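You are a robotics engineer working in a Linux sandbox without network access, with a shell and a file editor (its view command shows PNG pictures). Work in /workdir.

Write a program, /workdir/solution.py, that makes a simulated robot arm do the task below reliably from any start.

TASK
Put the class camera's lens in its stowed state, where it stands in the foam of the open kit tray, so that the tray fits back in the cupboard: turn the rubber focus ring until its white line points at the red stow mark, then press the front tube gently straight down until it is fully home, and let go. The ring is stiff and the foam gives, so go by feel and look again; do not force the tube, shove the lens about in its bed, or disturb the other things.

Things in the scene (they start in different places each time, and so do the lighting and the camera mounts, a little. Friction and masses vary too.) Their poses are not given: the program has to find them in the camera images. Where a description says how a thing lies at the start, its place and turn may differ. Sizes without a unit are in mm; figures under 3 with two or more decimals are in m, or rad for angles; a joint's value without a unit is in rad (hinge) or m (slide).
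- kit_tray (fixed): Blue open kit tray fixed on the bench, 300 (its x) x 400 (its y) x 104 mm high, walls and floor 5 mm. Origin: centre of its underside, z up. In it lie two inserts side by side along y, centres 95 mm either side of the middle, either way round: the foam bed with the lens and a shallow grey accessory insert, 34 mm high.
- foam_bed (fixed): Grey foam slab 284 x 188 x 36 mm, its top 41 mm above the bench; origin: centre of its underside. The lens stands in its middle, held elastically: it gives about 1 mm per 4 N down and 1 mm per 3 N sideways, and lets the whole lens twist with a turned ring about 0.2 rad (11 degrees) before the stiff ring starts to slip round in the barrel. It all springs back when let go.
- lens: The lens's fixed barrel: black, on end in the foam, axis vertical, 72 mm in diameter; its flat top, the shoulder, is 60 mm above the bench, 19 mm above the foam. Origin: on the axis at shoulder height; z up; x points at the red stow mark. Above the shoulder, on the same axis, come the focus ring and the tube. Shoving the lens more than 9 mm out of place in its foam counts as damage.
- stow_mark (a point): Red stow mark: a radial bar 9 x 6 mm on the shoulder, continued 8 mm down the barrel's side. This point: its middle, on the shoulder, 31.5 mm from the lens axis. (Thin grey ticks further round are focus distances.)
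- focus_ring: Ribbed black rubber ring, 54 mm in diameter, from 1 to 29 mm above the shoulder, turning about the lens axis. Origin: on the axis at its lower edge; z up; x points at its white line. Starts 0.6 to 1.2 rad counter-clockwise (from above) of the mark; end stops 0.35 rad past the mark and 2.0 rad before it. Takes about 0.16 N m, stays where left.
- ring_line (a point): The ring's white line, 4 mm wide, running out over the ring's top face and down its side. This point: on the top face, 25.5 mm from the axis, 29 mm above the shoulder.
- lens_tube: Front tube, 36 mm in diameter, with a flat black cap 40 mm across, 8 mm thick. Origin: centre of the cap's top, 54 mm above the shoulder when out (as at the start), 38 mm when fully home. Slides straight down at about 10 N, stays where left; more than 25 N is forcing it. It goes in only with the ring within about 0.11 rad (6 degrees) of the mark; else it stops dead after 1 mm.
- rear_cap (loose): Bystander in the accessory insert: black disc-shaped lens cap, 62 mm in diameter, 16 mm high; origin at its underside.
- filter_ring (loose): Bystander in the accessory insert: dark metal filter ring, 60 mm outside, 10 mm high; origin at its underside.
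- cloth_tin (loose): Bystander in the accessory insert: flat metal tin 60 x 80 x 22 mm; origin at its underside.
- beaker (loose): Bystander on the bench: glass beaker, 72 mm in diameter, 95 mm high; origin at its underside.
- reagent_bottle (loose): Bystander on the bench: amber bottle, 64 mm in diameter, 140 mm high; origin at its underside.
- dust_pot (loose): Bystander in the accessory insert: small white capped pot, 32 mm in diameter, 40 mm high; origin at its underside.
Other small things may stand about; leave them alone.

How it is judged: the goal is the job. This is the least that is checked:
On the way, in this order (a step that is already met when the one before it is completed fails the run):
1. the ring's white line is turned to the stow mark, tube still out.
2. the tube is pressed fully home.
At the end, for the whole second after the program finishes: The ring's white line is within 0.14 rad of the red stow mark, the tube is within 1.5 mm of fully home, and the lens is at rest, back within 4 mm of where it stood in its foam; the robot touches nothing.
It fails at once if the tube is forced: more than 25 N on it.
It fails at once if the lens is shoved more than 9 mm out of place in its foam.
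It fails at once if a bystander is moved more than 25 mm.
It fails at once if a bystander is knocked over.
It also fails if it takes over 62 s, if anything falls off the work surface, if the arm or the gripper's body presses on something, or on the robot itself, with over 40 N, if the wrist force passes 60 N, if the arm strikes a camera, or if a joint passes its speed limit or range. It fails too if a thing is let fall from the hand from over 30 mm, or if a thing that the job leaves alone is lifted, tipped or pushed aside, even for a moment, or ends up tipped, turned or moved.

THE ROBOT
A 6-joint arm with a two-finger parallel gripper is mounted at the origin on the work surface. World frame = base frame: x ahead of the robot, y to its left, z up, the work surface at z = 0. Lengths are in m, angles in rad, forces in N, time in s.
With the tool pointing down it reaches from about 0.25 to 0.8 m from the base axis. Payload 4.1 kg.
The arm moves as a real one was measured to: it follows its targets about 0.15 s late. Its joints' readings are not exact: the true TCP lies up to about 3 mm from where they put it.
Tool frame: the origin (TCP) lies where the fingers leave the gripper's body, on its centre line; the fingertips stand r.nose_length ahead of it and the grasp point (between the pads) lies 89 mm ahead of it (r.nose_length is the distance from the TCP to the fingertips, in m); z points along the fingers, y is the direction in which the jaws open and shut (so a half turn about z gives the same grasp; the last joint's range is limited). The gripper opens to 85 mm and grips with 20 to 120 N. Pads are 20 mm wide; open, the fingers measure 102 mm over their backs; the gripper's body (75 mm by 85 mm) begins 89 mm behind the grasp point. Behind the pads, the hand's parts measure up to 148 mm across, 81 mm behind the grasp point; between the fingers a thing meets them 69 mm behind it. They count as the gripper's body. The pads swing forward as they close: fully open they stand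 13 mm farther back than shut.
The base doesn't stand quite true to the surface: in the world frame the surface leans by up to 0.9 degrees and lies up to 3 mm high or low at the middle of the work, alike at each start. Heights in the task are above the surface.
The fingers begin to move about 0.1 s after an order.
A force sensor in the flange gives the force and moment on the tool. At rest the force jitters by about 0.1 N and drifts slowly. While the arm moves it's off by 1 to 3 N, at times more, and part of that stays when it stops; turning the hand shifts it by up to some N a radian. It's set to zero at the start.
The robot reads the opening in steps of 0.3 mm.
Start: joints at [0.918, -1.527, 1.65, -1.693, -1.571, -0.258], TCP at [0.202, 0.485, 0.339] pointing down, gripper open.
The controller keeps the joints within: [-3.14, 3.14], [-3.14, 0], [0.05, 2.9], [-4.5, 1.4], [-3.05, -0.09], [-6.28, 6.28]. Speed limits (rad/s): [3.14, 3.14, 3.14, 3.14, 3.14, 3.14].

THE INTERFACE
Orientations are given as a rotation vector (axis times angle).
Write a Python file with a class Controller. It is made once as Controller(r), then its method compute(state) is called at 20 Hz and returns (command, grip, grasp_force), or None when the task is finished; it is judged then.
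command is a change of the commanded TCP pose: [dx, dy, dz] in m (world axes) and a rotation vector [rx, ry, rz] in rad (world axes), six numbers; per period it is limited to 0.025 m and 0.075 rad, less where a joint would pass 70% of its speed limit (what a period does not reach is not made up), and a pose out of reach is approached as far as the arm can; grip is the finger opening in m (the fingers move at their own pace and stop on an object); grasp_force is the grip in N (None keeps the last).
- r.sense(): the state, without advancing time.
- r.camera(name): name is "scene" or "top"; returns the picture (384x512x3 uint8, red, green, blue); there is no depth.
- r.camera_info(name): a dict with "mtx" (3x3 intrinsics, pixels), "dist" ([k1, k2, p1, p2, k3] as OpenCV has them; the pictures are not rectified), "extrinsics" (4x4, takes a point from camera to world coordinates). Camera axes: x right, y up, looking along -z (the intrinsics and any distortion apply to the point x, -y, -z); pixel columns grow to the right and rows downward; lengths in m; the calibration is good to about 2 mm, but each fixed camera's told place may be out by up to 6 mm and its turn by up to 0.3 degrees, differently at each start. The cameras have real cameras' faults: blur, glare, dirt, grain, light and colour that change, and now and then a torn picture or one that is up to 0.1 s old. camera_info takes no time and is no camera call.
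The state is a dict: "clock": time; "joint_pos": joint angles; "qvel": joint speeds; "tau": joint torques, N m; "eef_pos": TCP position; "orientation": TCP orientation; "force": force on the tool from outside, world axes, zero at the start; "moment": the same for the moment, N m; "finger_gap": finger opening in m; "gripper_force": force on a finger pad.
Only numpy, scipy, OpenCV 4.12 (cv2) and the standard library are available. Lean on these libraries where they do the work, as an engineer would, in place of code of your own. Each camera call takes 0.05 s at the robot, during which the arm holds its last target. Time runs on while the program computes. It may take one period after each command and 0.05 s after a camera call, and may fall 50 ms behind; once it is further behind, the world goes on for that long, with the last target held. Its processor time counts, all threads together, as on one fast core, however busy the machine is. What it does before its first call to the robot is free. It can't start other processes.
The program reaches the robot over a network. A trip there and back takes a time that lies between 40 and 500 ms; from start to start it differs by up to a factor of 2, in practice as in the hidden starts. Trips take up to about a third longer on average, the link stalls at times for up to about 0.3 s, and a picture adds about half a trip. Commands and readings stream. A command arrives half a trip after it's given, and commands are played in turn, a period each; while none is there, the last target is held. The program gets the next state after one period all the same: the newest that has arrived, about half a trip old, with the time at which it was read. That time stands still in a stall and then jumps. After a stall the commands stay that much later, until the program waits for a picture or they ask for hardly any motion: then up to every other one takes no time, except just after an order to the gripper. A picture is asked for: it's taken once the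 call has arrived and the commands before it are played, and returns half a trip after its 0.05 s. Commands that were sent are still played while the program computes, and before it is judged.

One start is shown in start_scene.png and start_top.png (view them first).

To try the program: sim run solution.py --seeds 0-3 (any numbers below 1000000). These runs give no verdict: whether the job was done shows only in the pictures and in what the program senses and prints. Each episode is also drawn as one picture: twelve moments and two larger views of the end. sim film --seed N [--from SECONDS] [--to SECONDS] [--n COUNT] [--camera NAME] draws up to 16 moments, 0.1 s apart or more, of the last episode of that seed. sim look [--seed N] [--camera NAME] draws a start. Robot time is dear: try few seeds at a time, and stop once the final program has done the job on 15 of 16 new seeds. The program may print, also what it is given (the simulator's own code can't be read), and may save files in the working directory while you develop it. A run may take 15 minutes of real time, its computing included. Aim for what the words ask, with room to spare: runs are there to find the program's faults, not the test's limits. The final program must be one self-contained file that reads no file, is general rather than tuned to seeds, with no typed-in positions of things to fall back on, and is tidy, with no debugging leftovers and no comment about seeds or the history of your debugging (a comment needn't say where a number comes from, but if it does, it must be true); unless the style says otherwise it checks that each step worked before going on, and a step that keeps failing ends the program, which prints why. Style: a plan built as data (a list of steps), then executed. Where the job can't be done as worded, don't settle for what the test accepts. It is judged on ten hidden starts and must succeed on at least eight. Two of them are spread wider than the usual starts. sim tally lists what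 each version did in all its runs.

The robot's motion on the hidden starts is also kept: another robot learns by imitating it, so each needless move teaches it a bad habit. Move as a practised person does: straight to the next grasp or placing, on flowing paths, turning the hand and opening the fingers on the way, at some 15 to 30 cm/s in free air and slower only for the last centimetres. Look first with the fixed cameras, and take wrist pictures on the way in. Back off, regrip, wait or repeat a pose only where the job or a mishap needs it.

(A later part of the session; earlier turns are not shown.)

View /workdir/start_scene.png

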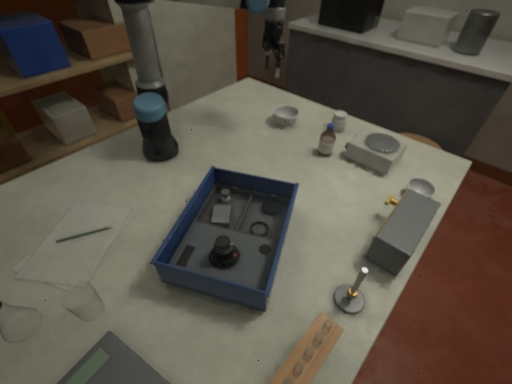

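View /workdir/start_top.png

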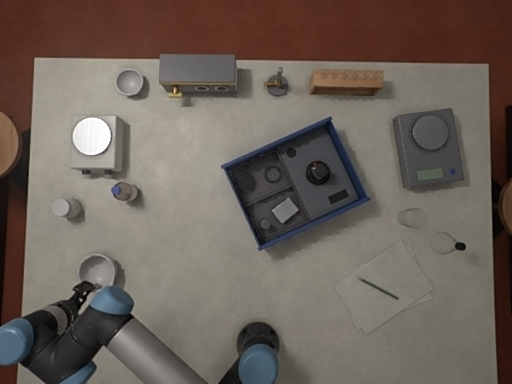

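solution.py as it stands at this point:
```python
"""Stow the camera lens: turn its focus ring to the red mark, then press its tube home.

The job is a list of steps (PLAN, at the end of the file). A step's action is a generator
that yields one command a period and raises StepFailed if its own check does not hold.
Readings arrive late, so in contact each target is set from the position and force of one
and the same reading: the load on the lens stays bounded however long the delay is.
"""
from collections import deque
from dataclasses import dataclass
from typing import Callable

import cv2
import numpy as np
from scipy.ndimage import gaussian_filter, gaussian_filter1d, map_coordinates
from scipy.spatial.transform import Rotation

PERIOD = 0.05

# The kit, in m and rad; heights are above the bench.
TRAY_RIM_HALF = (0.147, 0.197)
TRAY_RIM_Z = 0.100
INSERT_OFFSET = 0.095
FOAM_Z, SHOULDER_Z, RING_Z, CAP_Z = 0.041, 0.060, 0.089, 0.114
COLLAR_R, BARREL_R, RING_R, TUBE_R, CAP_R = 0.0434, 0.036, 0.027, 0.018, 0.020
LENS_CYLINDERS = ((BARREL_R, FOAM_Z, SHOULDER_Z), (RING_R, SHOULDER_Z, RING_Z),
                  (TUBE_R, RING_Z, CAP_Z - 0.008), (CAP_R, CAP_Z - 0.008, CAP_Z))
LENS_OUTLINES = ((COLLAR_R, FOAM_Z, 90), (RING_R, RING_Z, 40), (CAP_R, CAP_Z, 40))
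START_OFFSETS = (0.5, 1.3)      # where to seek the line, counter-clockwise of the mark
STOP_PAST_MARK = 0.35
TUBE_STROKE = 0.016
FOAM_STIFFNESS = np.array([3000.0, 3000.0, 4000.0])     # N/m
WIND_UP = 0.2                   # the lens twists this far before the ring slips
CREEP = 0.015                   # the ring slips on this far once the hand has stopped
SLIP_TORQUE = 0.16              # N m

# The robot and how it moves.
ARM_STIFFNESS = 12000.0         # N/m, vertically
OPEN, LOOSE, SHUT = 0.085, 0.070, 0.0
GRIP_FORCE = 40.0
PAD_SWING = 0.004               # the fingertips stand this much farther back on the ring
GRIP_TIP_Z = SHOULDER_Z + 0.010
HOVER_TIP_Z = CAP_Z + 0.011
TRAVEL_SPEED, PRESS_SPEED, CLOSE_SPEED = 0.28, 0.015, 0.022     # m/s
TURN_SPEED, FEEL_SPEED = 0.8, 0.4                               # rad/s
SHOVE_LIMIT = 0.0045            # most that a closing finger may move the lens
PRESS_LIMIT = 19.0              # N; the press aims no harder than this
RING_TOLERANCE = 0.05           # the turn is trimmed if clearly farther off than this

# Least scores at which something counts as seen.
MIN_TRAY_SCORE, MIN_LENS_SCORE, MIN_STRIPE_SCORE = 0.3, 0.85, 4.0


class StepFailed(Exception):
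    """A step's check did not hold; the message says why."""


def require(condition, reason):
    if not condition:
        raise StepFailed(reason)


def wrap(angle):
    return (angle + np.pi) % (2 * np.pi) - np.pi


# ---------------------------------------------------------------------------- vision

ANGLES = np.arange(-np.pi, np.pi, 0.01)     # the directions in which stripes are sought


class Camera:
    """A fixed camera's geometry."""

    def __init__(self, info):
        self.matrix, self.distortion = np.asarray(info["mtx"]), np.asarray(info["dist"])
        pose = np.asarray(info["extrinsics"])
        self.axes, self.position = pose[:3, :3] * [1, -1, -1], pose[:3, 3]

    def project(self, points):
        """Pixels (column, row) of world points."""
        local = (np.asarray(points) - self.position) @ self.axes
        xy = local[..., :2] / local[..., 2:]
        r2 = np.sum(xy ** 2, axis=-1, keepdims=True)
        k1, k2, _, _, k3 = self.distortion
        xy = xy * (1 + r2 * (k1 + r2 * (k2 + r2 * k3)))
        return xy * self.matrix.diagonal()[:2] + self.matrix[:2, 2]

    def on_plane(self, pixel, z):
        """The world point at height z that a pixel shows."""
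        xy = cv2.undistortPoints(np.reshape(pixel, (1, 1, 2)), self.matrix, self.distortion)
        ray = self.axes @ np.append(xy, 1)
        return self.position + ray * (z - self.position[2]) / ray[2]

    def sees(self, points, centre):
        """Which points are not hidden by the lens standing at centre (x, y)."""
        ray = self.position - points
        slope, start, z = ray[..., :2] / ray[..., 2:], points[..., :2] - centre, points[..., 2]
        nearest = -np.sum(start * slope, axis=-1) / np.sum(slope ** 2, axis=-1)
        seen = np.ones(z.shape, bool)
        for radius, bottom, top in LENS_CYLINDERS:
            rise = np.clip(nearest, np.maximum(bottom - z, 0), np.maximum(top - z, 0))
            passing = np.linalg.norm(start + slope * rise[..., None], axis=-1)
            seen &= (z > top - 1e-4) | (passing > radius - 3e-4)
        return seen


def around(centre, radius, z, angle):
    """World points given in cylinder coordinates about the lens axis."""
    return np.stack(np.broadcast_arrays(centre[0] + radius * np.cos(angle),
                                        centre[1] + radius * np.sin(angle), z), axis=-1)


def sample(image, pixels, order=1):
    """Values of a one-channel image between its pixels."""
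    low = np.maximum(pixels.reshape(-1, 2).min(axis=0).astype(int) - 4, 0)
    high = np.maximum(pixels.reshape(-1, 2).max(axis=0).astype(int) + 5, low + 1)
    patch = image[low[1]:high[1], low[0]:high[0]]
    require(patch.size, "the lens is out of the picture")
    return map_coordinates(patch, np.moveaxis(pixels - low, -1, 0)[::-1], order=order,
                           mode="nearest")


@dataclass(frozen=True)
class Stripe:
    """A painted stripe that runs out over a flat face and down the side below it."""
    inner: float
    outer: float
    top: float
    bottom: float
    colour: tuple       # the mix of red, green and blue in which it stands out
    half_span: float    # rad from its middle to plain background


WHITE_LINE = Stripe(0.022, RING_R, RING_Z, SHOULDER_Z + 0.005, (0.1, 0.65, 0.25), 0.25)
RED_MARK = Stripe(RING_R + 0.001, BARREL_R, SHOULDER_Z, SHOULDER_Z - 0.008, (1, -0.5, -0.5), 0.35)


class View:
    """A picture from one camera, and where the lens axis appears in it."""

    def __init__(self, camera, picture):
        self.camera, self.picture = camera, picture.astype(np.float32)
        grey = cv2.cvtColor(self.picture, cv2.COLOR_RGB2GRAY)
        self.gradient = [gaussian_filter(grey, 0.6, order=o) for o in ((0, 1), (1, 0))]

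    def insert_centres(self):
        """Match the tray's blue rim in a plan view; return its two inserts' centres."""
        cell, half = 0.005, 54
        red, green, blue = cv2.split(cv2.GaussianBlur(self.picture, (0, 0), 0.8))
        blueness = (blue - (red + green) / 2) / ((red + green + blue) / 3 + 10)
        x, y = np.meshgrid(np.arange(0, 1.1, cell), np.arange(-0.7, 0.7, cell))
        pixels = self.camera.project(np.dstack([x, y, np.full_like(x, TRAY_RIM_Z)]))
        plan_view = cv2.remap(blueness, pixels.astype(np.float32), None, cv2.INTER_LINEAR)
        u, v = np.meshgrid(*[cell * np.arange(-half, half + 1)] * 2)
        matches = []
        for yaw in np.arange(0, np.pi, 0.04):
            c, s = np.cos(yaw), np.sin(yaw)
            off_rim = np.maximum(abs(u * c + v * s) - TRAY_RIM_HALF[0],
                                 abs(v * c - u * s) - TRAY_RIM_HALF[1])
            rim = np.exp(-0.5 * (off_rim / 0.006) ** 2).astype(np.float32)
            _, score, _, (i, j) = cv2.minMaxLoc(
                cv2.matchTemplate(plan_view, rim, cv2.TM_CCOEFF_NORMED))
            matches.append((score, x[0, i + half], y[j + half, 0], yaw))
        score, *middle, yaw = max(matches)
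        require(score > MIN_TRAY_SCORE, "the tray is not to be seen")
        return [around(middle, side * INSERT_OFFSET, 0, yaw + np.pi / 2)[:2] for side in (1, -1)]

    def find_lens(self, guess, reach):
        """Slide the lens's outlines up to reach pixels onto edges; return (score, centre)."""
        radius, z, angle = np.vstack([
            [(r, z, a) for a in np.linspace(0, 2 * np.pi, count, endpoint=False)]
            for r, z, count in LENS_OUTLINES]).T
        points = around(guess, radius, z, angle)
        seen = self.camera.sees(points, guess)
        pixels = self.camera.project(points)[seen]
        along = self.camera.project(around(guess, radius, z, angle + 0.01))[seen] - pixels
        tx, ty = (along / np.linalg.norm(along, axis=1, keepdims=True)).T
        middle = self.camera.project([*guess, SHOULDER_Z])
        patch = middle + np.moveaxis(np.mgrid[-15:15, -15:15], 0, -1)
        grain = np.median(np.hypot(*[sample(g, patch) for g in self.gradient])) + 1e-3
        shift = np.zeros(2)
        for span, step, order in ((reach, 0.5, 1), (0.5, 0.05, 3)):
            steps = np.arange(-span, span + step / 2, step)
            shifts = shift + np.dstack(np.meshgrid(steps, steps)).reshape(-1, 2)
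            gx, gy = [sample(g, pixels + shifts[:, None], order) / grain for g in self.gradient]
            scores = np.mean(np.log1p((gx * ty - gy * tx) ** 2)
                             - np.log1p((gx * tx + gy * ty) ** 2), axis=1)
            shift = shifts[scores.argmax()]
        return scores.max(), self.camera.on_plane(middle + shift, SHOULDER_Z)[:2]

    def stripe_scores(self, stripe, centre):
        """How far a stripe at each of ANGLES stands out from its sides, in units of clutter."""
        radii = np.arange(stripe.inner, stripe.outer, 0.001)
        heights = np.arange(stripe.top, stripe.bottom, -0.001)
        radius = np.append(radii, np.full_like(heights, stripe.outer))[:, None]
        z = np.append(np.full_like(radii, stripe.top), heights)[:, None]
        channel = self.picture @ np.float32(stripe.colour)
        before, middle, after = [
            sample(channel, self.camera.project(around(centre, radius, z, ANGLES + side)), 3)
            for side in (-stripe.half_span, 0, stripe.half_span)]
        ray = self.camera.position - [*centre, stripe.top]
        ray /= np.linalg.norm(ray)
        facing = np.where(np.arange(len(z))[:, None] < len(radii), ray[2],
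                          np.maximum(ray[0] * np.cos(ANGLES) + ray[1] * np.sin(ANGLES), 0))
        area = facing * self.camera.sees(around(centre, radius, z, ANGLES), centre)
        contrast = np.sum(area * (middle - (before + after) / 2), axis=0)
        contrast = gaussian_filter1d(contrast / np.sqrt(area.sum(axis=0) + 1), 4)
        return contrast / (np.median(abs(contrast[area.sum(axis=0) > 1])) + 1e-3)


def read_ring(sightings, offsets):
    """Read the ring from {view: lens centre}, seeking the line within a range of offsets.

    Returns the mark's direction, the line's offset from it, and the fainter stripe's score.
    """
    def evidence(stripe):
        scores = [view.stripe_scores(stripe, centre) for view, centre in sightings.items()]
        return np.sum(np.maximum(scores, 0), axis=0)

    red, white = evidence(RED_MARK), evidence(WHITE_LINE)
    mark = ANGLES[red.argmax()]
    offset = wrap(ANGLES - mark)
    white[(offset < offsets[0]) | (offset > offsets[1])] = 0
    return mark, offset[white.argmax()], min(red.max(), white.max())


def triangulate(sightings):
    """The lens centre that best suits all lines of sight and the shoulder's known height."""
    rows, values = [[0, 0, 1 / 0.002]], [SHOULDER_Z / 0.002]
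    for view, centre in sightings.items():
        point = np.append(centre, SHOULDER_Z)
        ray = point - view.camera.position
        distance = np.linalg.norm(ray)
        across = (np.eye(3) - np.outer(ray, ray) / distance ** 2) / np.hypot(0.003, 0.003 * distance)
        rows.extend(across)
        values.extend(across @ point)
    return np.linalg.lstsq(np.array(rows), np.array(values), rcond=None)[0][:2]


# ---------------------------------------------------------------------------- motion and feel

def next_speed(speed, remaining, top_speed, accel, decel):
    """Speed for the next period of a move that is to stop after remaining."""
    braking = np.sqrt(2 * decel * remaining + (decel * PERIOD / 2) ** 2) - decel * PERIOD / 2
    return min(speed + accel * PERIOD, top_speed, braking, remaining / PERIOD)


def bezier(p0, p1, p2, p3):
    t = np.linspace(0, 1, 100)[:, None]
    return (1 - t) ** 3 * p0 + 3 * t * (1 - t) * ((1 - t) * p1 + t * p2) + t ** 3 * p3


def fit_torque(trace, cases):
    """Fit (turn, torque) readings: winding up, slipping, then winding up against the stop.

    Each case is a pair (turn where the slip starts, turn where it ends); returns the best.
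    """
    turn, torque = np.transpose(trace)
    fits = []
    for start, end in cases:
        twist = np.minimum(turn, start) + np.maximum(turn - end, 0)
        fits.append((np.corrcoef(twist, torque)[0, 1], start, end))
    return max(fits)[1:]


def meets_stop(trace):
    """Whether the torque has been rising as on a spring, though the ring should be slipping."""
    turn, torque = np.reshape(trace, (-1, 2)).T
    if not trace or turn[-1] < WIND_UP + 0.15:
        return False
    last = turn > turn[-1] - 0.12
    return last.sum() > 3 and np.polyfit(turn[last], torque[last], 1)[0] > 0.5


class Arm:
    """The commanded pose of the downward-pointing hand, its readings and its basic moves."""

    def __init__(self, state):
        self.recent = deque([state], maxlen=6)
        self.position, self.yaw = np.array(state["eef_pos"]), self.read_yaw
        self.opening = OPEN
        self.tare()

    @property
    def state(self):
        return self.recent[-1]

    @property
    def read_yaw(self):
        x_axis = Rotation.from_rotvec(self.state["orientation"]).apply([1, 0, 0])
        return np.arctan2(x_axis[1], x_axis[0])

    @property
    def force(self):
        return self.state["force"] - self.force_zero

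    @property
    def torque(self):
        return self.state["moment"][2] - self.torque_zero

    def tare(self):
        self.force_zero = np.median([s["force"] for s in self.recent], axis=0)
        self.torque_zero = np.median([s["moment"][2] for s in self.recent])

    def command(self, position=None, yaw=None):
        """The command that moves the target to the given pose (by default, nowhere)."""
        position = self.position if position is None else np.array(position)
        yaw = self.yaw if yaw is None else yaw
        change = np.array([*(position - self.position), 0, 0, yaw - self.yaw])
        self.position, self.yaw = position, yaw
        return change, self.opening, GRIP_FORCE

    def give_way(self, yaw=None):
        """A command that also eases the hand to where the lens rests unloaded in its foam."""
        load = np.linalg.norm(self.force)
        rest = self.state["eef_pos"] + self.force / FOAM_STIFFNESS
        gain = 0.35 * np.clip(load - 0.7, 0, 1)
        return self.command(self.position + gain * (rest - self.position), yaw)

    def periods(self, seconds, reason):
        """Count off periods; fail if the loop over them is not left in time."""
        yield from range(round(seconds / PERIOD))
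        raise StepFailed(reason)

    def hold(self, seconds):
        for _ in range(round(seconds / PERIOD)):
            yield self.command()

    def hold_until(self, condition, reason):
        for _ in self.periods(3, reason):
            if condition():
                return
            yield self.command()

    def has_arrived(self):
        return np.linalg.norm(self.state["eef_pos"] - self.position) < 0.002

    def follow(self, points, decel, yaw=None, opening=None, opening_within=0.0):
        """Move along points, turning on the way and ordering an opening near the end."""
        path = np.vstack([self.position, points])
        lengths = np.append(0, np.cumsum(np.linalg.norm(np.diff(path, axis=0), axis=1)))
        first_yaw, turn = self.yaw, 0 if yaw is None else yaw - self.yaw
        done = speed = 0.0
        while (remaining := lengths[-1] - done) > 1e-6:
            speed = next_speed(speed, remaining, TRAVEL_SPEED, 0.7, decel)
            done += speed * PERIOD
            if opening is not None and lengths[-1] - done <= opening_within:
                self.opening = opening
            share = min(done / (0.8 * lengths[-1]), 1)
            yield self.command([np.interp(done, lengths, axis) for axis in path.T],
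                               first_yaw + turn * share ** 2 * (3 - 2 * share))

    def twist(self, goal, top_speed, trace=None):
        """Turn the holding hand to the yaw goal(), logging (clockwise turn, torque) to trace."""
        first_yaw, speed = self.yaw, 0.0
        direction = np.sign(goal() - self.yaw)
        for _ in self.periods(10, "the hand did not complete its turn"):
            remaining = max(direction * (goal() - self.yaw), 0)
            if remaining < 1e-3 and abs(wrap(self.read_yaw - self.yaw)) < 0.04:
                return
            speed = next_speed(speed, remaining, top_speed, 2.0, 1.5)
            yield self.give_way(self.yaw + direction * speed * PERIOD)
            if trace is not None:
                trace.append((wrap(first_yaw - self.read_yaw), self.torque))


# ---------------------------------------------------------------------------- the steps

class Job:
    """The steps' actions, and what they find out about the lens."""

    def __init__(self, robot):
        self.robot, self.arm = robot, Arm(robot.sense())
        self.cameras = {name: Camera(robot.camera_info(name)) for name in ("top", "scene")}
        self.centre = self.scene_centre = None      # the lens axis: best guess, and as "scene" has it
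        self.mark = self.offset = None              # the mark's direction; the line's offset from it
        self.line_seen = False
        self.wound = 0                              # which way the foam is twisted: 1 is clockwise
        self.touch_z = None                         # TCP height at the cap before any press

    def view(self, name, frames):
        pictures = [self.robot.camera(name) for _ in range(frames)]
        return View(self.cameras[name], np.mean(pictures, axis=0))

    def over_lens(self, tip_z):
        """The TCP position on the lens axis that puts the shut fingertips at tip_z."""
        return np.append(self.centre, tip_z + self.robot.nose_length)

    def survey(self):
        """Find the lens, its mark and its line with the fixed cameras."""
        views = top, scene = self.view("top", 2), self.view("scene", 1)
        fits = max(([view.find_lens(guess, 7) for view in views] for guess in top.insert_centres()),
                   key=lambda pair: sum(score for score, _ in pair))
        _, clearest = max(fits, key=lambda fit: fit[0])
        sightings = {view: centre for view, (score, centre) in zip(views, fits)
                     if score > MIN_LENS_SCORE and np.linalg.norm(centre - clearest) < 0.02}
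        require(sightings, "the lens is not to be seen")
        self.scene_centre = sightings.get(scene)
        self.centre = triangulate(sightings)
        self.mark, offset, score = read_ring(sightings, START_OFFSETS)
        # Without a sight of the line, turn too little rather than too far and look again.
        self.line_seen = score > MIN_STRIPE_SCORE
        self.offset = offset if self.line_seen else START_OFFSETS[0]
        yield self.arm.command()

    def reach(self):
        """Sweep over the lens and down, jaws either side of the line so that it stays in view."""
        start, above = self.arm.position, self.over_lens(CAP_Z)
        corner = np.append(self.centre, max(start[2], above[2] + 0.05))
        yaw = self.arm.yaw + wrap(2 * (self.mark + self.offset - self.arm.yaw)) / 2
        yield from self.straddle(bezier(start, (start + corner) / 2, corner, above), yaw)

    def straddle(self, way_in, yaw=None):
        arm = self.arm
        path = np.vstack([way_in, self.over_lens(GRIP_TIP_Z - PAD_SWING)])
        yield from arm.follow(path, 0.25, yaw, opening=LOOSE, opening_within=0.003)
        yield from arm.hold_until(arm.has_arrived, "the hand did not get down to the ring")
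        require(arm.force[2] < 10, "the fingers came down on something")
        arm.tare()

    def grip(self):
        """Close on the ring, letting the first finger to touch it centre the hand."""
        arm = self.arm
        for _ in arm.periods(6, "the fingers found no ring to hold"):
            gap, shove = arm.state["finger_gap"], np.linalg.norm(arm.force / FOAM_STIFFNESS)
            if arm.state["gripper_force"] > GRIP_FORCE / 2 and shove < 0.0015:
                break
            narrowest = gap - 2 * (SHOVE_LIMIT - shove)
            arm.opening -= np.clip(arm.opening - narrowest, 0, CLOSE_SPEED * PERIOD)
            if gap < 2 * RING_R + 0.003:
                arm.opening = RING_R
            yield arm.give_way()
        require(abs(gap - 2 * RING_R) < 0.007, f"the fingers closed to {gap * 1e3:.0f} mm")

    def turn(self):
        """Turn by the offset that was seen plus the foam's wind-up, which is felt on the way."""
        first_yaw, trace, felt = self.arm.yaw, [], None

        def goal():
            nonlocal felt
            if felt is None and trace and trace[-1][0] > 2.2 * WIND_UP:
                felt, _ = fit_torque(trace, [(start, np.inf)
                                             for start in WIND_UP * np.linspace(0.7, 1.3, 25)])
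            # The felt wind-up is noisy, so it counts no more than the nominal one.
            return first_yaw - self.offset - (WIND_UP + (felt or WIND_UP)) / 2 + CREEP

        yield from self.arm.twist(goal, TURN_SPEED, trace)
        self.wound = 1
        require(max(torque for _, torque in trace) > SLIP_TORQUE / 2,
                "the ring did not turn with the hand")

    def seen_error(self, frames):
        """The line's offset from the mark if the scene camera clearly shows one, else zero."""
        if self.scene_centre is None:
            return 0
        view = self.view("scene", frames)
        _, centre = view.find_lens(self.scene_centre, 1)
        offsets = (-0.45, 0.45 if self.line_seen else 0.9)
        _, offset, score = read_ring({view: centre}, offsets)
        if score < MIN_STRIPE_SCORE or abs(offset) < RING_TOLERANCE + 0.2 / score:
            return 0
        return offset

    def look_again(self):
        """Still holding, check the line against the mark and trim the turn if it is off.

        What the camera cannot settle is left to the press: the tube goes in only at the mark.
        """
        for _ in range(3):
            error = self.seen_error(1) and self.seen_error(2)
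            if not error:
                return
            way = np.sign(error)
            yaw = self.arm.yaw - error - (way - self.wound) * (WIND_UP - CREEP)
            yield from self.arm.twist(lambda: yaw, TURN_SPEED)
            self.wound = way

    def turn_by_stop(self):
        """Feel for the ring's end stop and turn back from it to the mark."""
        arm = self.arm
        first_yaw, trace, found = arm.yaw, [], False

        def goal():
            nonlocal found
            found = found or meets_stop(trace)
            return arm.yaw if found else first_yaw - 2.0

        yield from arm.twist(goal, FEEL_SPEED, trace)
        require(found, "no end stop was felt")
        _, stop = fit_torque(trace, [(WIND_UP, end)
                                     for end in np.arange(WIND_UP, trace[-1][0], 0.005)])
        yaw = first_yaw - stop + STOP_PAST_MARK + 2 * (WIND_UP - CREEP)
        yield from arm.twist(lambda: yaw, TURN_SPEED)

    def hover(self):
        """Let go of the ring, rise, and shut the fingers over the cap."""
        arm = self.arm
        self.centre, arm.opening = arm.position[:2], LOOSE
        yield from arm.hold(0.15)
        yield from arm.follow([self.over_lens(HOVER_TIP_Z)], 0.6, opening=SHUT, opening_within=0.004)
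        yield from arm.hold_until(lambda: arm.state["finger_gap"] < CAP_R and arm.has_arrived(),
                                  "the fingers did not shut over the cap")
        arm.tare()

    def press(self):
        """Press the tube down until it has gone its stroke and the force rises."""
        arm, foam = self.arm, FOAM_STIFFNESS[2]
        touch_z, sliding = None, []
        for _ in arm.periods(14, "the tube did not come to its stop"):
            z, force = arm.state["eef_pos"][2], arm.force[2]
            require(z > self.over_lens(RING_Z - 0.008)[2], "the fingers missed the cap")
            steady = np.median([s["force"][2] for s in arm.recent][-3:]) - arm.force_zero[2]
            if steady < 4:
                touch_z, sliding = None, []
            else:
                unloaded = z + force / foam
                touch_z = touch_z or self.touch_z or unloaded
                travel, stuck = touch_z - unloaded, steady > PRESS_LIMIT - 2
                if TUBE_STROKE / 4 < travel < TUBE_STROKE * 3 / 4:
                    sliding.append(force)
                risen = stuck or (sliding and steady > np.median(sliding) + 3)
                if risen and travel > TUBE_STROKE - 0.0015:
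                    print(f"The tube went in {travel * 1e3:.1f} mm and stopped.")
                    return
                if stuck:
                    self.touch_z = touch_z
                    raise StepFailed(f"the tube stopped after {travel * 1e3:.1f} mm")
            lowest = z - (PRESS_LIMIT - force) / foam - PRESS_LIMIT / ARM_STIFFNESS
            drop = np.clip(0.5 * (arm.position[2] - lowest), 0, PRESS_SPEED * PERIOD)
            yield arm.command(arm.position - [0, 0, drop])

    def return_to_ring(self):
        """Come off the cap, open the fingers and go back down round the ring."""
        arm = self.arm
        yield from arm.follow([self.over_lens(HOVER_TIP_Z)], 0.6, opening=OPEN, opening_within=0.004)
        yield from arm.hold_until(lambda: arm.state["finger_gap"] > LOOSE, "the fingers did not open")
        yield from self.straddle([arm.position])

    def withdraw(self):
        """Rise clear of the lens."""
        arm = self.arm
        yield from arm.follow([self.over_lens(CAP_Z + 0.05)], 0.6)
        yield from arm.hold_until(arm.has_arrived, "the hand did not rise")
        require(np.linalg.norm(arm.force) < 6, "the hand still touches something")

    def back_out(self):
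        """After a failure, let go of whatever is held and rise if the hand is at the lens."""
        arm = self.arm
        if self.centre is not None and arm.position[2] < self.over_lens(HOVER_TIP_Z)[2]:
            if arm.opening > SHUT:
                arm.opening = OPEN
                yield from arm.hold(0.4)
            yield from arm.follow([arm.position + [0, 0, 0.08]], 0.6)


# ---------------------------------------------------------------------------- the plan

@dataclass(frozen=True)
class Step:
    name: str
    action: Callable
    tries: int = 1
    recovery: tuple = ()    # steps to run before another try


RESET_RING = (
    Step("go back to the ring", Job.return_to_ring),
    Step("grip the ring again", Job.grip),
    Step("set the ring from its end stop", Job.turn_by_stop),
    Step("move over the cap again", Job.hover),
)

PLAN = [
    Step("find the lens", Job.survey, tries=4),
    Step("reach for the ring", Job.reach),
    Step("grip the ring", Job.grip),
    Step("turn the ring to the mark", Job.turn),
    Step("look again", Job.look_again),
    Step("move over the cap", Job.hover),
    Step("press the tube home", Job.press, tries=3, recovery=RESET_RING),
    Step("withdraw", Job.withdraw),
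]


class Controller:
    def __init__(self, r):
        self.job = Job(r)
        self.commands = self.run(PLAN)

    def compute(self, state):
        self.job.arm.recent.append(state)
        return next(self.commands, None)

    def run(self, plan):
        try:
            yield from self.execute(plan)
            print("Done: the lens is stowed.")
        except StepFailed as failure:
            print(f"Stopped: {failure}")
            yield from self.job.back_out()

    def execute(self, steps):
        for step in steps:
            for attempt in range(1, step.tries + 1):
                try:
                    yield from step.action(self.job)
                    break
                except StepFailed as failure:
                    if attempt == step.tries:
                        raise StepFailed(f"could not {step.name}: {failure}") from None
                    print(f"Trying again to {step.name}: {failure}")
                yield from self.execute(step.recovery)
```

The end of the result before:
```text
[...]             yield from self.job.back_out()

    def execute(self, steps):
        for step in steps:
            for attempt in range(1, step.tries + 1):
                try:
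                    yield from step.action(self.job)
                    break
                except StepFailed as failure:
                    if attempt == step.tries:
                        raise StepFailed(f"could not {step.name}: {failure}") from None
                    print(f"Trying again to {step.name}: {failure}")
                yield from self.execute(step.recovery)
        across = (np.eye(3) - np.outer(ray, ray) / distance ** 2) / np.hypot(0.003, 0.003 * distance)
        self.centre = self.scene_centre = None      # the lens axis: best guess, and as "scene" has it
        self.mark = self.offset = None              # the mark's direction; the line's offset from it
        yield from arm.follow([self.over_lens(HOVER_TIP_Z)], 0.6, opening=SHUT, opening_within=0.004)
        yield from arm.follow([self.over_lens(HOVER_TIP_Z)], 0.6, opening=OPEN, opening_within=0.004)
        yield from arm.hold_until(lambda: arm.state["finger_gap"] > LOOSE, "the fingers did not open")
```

```bash
cd /workdir; python3 - <<'E'
t=open('/workdir/solution.py').read()
def rep(a,b):
    global t
    assert t.count(a)==1,a
    t=t.replace(a,b)
rep("and the same reading: the load on the lens stays bounded however long the delay is.","and the same reading: a longer delay then slows the hand instead of making it overshoot.")
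rep("A picture from one camera, and where the lens axis appears in it.","A picture from one camera, in which to find the tray, the lens and its stripes.")
rep('''        across = (np.eye(3) - np.outer(ray, ray) / distance ** 2) / np.hypot(0.003, 0.003 * distance)
''','''        doubt = np.hypot(0.003, 0.003 * distance)       # from the camera's place and its turn
        across = (np.eye(3) - np.outer(ray, ray) / distance ** 2) / doubt
''')
i=t.index("        self.centre = self.scene_centre = None");j=t.index("    def view(")
t=t[:i]+'''        self.centre = None          # (x, y) of the lens axis
        self.scene_centre = None    # the same as the scene camera alone has it
        self.mark = None            # the red mark's direction
        self.offset = None          # the white line's angle from the mark at the start
        self.line_seen = False
        self.wound = 0              # which way the foam is twisted: 1 is clockwise
        self.touch_z = None         # TCP height at the cap before any press

'''+t[j:]
rep('''    def straddle(self, way_in, yaw=None):
''','''    def straddle(self, way_in, yaw=None):
        """Follow way_in, then go straight down until the open fingers flank the ring."""
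''')
rep('''    def survey(self):''','''    def rise_over_cap(self, opening):
        """Go up to just above the cap, ordering the opening once the fingers are clear."""
        yield from self.arm.follow([self.over_lens(HOVER_TIP_Z)], 0.6,
                                   opening=opening, opening_within=0.004)

    def survey(self):''')
rep("arm.follow([self.over_lens(HOVER_TIP_Z)], 0.6, opening=SHUT, opening_within=0.004)","self.rise_over_cap(SHUT)")
rep("arm.follow([self.over_lens(HOVER_TIP_Z)], 0.6, opening=OPEN, opening_within=0.004)","self.rise_over_cap(OPEN)")
rep('''> LOOSE, "the fingers did not open")''','''> LOOSE,
                                  "the fingers did not open")''')
rep('''["finger_gap"] < CAP_R and''','''["finger_gap"] < 0.02 and''')
rep('''            way = np.sign(error)
''','''            print(f"The line is {error:+.2f} rad from the mark; trimming.")
            way = np.sign(error)
''')
rep('''            lowest = z - (PRESS''','''            # Aim no lower than would give PRESS_LIMIT if the tube stopped where it was read.
            lowest = z - (PRESS''')
open('/workdir/solution.py','w').write(t)
E
awk 'length>100' solution.py; sim run solution.py --seeds 100-107 | sed 's/(forces smoothed.*limit)//' | grep -v printed:
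```

```text
seed 100: ran (15.37 s, 0.24 s of it while the program computed)
  peaks : {'wrist_N': 16.75, 'joint_speed': 0.25}
    The tube went in 16.4 mm and stopped.
    Done: the lens is stowed.
seed 101: ran (16.79 s, 0.25 s of it while the program computed)
  peaks : {'wrist_N': 17.33, 'joint_speed': 0.25}
    The tube went in 16.4 mm and stopped.
    Done: the lens is stowed.
seed 102: ran (17.06 s, 0.25 s of it while the program computed)
  peaks : {'wrist_N': 18.24, 'joint_speed': 0.27}
    The tube went in 16.0 mm and stopped.
    Done: the lens is stowed.
seed 103: ran (17.36 s, 0.25 s of it while the program computed)
  peaks : {'wrist_N': 16.77, 'joint_speed': 0.25}
    The line is -0.10 rad from the mark; trimming.
    The tube went in 16.4 mm and stopped.
    Done: the lens is stowed.
seed 104: ran (16.47 s, 0.25 s of it while the program computed)
  peaks : {'wrist_N': 17.13, 'joint_speed': 0.25}
    The tube went in 16.2 mm and stopped.
    Done: the lens is stowed.
seed 105: ran (15.67 s, 0.26 s of it while the program computed)
  peaks : {'wrist_N': 17.53, 'joint_speed': 0.25}
    The tube went in 16.3 mm and stopped.
    Done: the lens is stowed.
seed 106: ran (16.87 s, 0.26 s of it while the program computed)
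  peaks : {'wrist_N': 16.7, 'joint_speed': 0.25}
    The tube went in 16.2 mm and stopped.
    Done: the lens is stowed.
seed 107: ran (16.62 s, 0.24 s of it while the program computed)
  peaks : {'wrist_N': 17.62, 'joint_speed': 0.25}
    The tube went in 16.1 mm and stopped.
    Done: the lens is stowed.
seed 100 drawn, picture: /workdir/pics/film_38_100.png
seed 101 drawn, picture: /workdir/pics/film_38_101.png
seed 102 drawn, picture: /workdir/pics/film_38_102.png
seed 103 drawn, picture: /workdir/pics/film_38_103.png
seed 104 drawn, picture: /workdir/pics/film_38_104.png
seed 105 drawn, picture: /workdir/pics/film_38_105.png
seed 106 drawn, picture: /workdir/pics/film_38_106.png
seed 107 drawn, picture: /workdir/pics/film_38_107.png
8 run
```

View /workdir/pics/film_38_103.png

```bash
cd /workdir; sim run solution.py --seeds 108-115 | sed 's/(forces smoothed.*limit)//' | grep -v printed:
```

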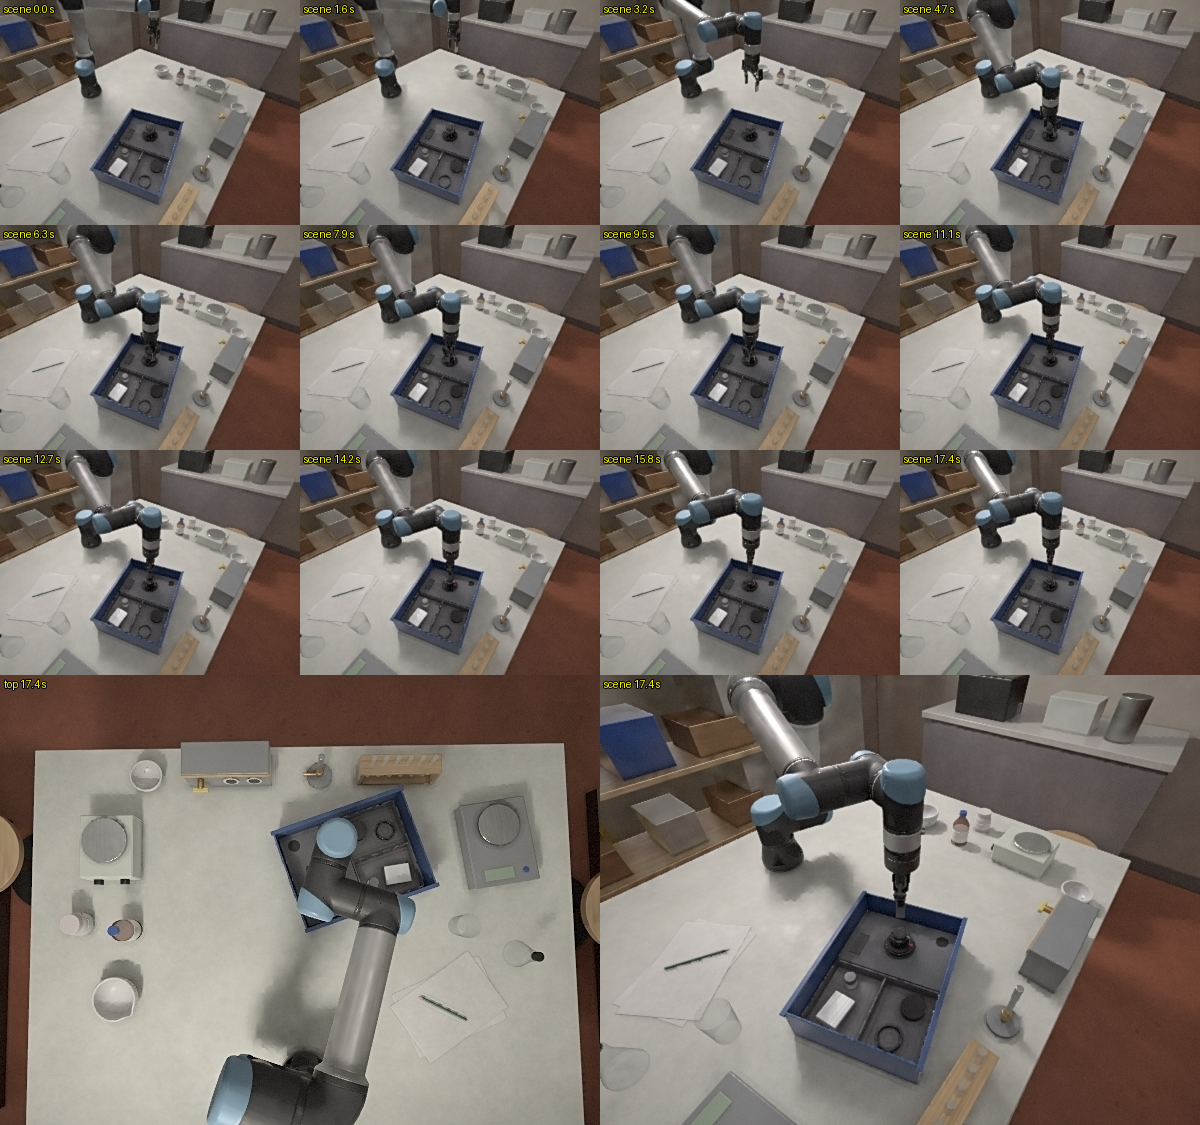

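```text
seed 108: ran (17.35 s, 0.25 s of it while the program computed)
  peaks : {'wrist_N': 16.9, 'joint_speed': 0.25}
    The tube went in 16.4 mm and stopped.
    Done: the lens is stowed.
seed 109: ran (16.43 s, 0.24 s of it while the program computed)
  peaks : {'wrist_N': 17.52, 'joint_speed': 0.25}
    The tube went in 16.3 mm and stopped.
    Done: the lens is stowed.
seed 110: ran (31.29 s, 0.23 s of it while the program computed)
  peaks : {'wrist_N': 18.73, 'joint_speed': 0.26}
    Trying again to press the tube home: the tube stopped after 2.0 mm
    Trying again to press the tube home: the tube stopped after 2.3 mm
    Stopped: could not press the tube home: the tube stopped after 2.0 mm
seed 111: ran (15.14 s, 0.25 s of it while the program computed)
  peaks : {'wrist_N': 17.56, 'joint_speed': 0.25}
    The tube went in 16.5 mm and stopped.
    Done: the lens is stowed.
seed 112: ran (15.67 s, 0.24 s of it while the program computed)
  peaks : {'wrist_N': 16.63, 'joint_speed': 0.25}
    The tube went in 16.5 mm and stopped.
    Done: the lens is stowed.
seed 113: ran (16.66 s, 0.26 s of it while the program computed)
  peaks : {'wrist_N': 16.84, 'joint_speed': 0.29}
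    The tube went in 16.2 mm and stopped.
    Done: the lens is stowed.
seed 114: ran (15.29 s, 0.26 s of it while the program computed)
  peaks : {'wrist_N': 17.37, 'joint_speed': 0.25}
    The tube went in 16.4 mm and stopped.
    Done: the lens is stowed.
seed 115: ran (16.0 s, 0.25 s of it while the program computed)
  peaks : {'wrist_N': 16.39, 'joint_speed': 0.25}
    The tube went in 16.2 mm and stopped.
    Done: the lens is stowed.
seed 108 drawn, picture: /workdir/pics/film_46_108.png
seed 109 drawn, picture: /workdir/pics/film_46_109.png
seed 110 drawn, picture: /workdir/pics/film_46_110.png
seed 111 drawn, picture: /workdir/pics/film_46_111.png
seed 112 drawn, picture: /workdir/pics/film_46_112.png
seed 113 drawn, picture: /workdir/pics/film_46_113.png
seed 114 drawn, picture: /workdir/pics/film_46_114.png
seed 115 drawn, picture: /workdir/pics/film_46_115.png
8 run
```

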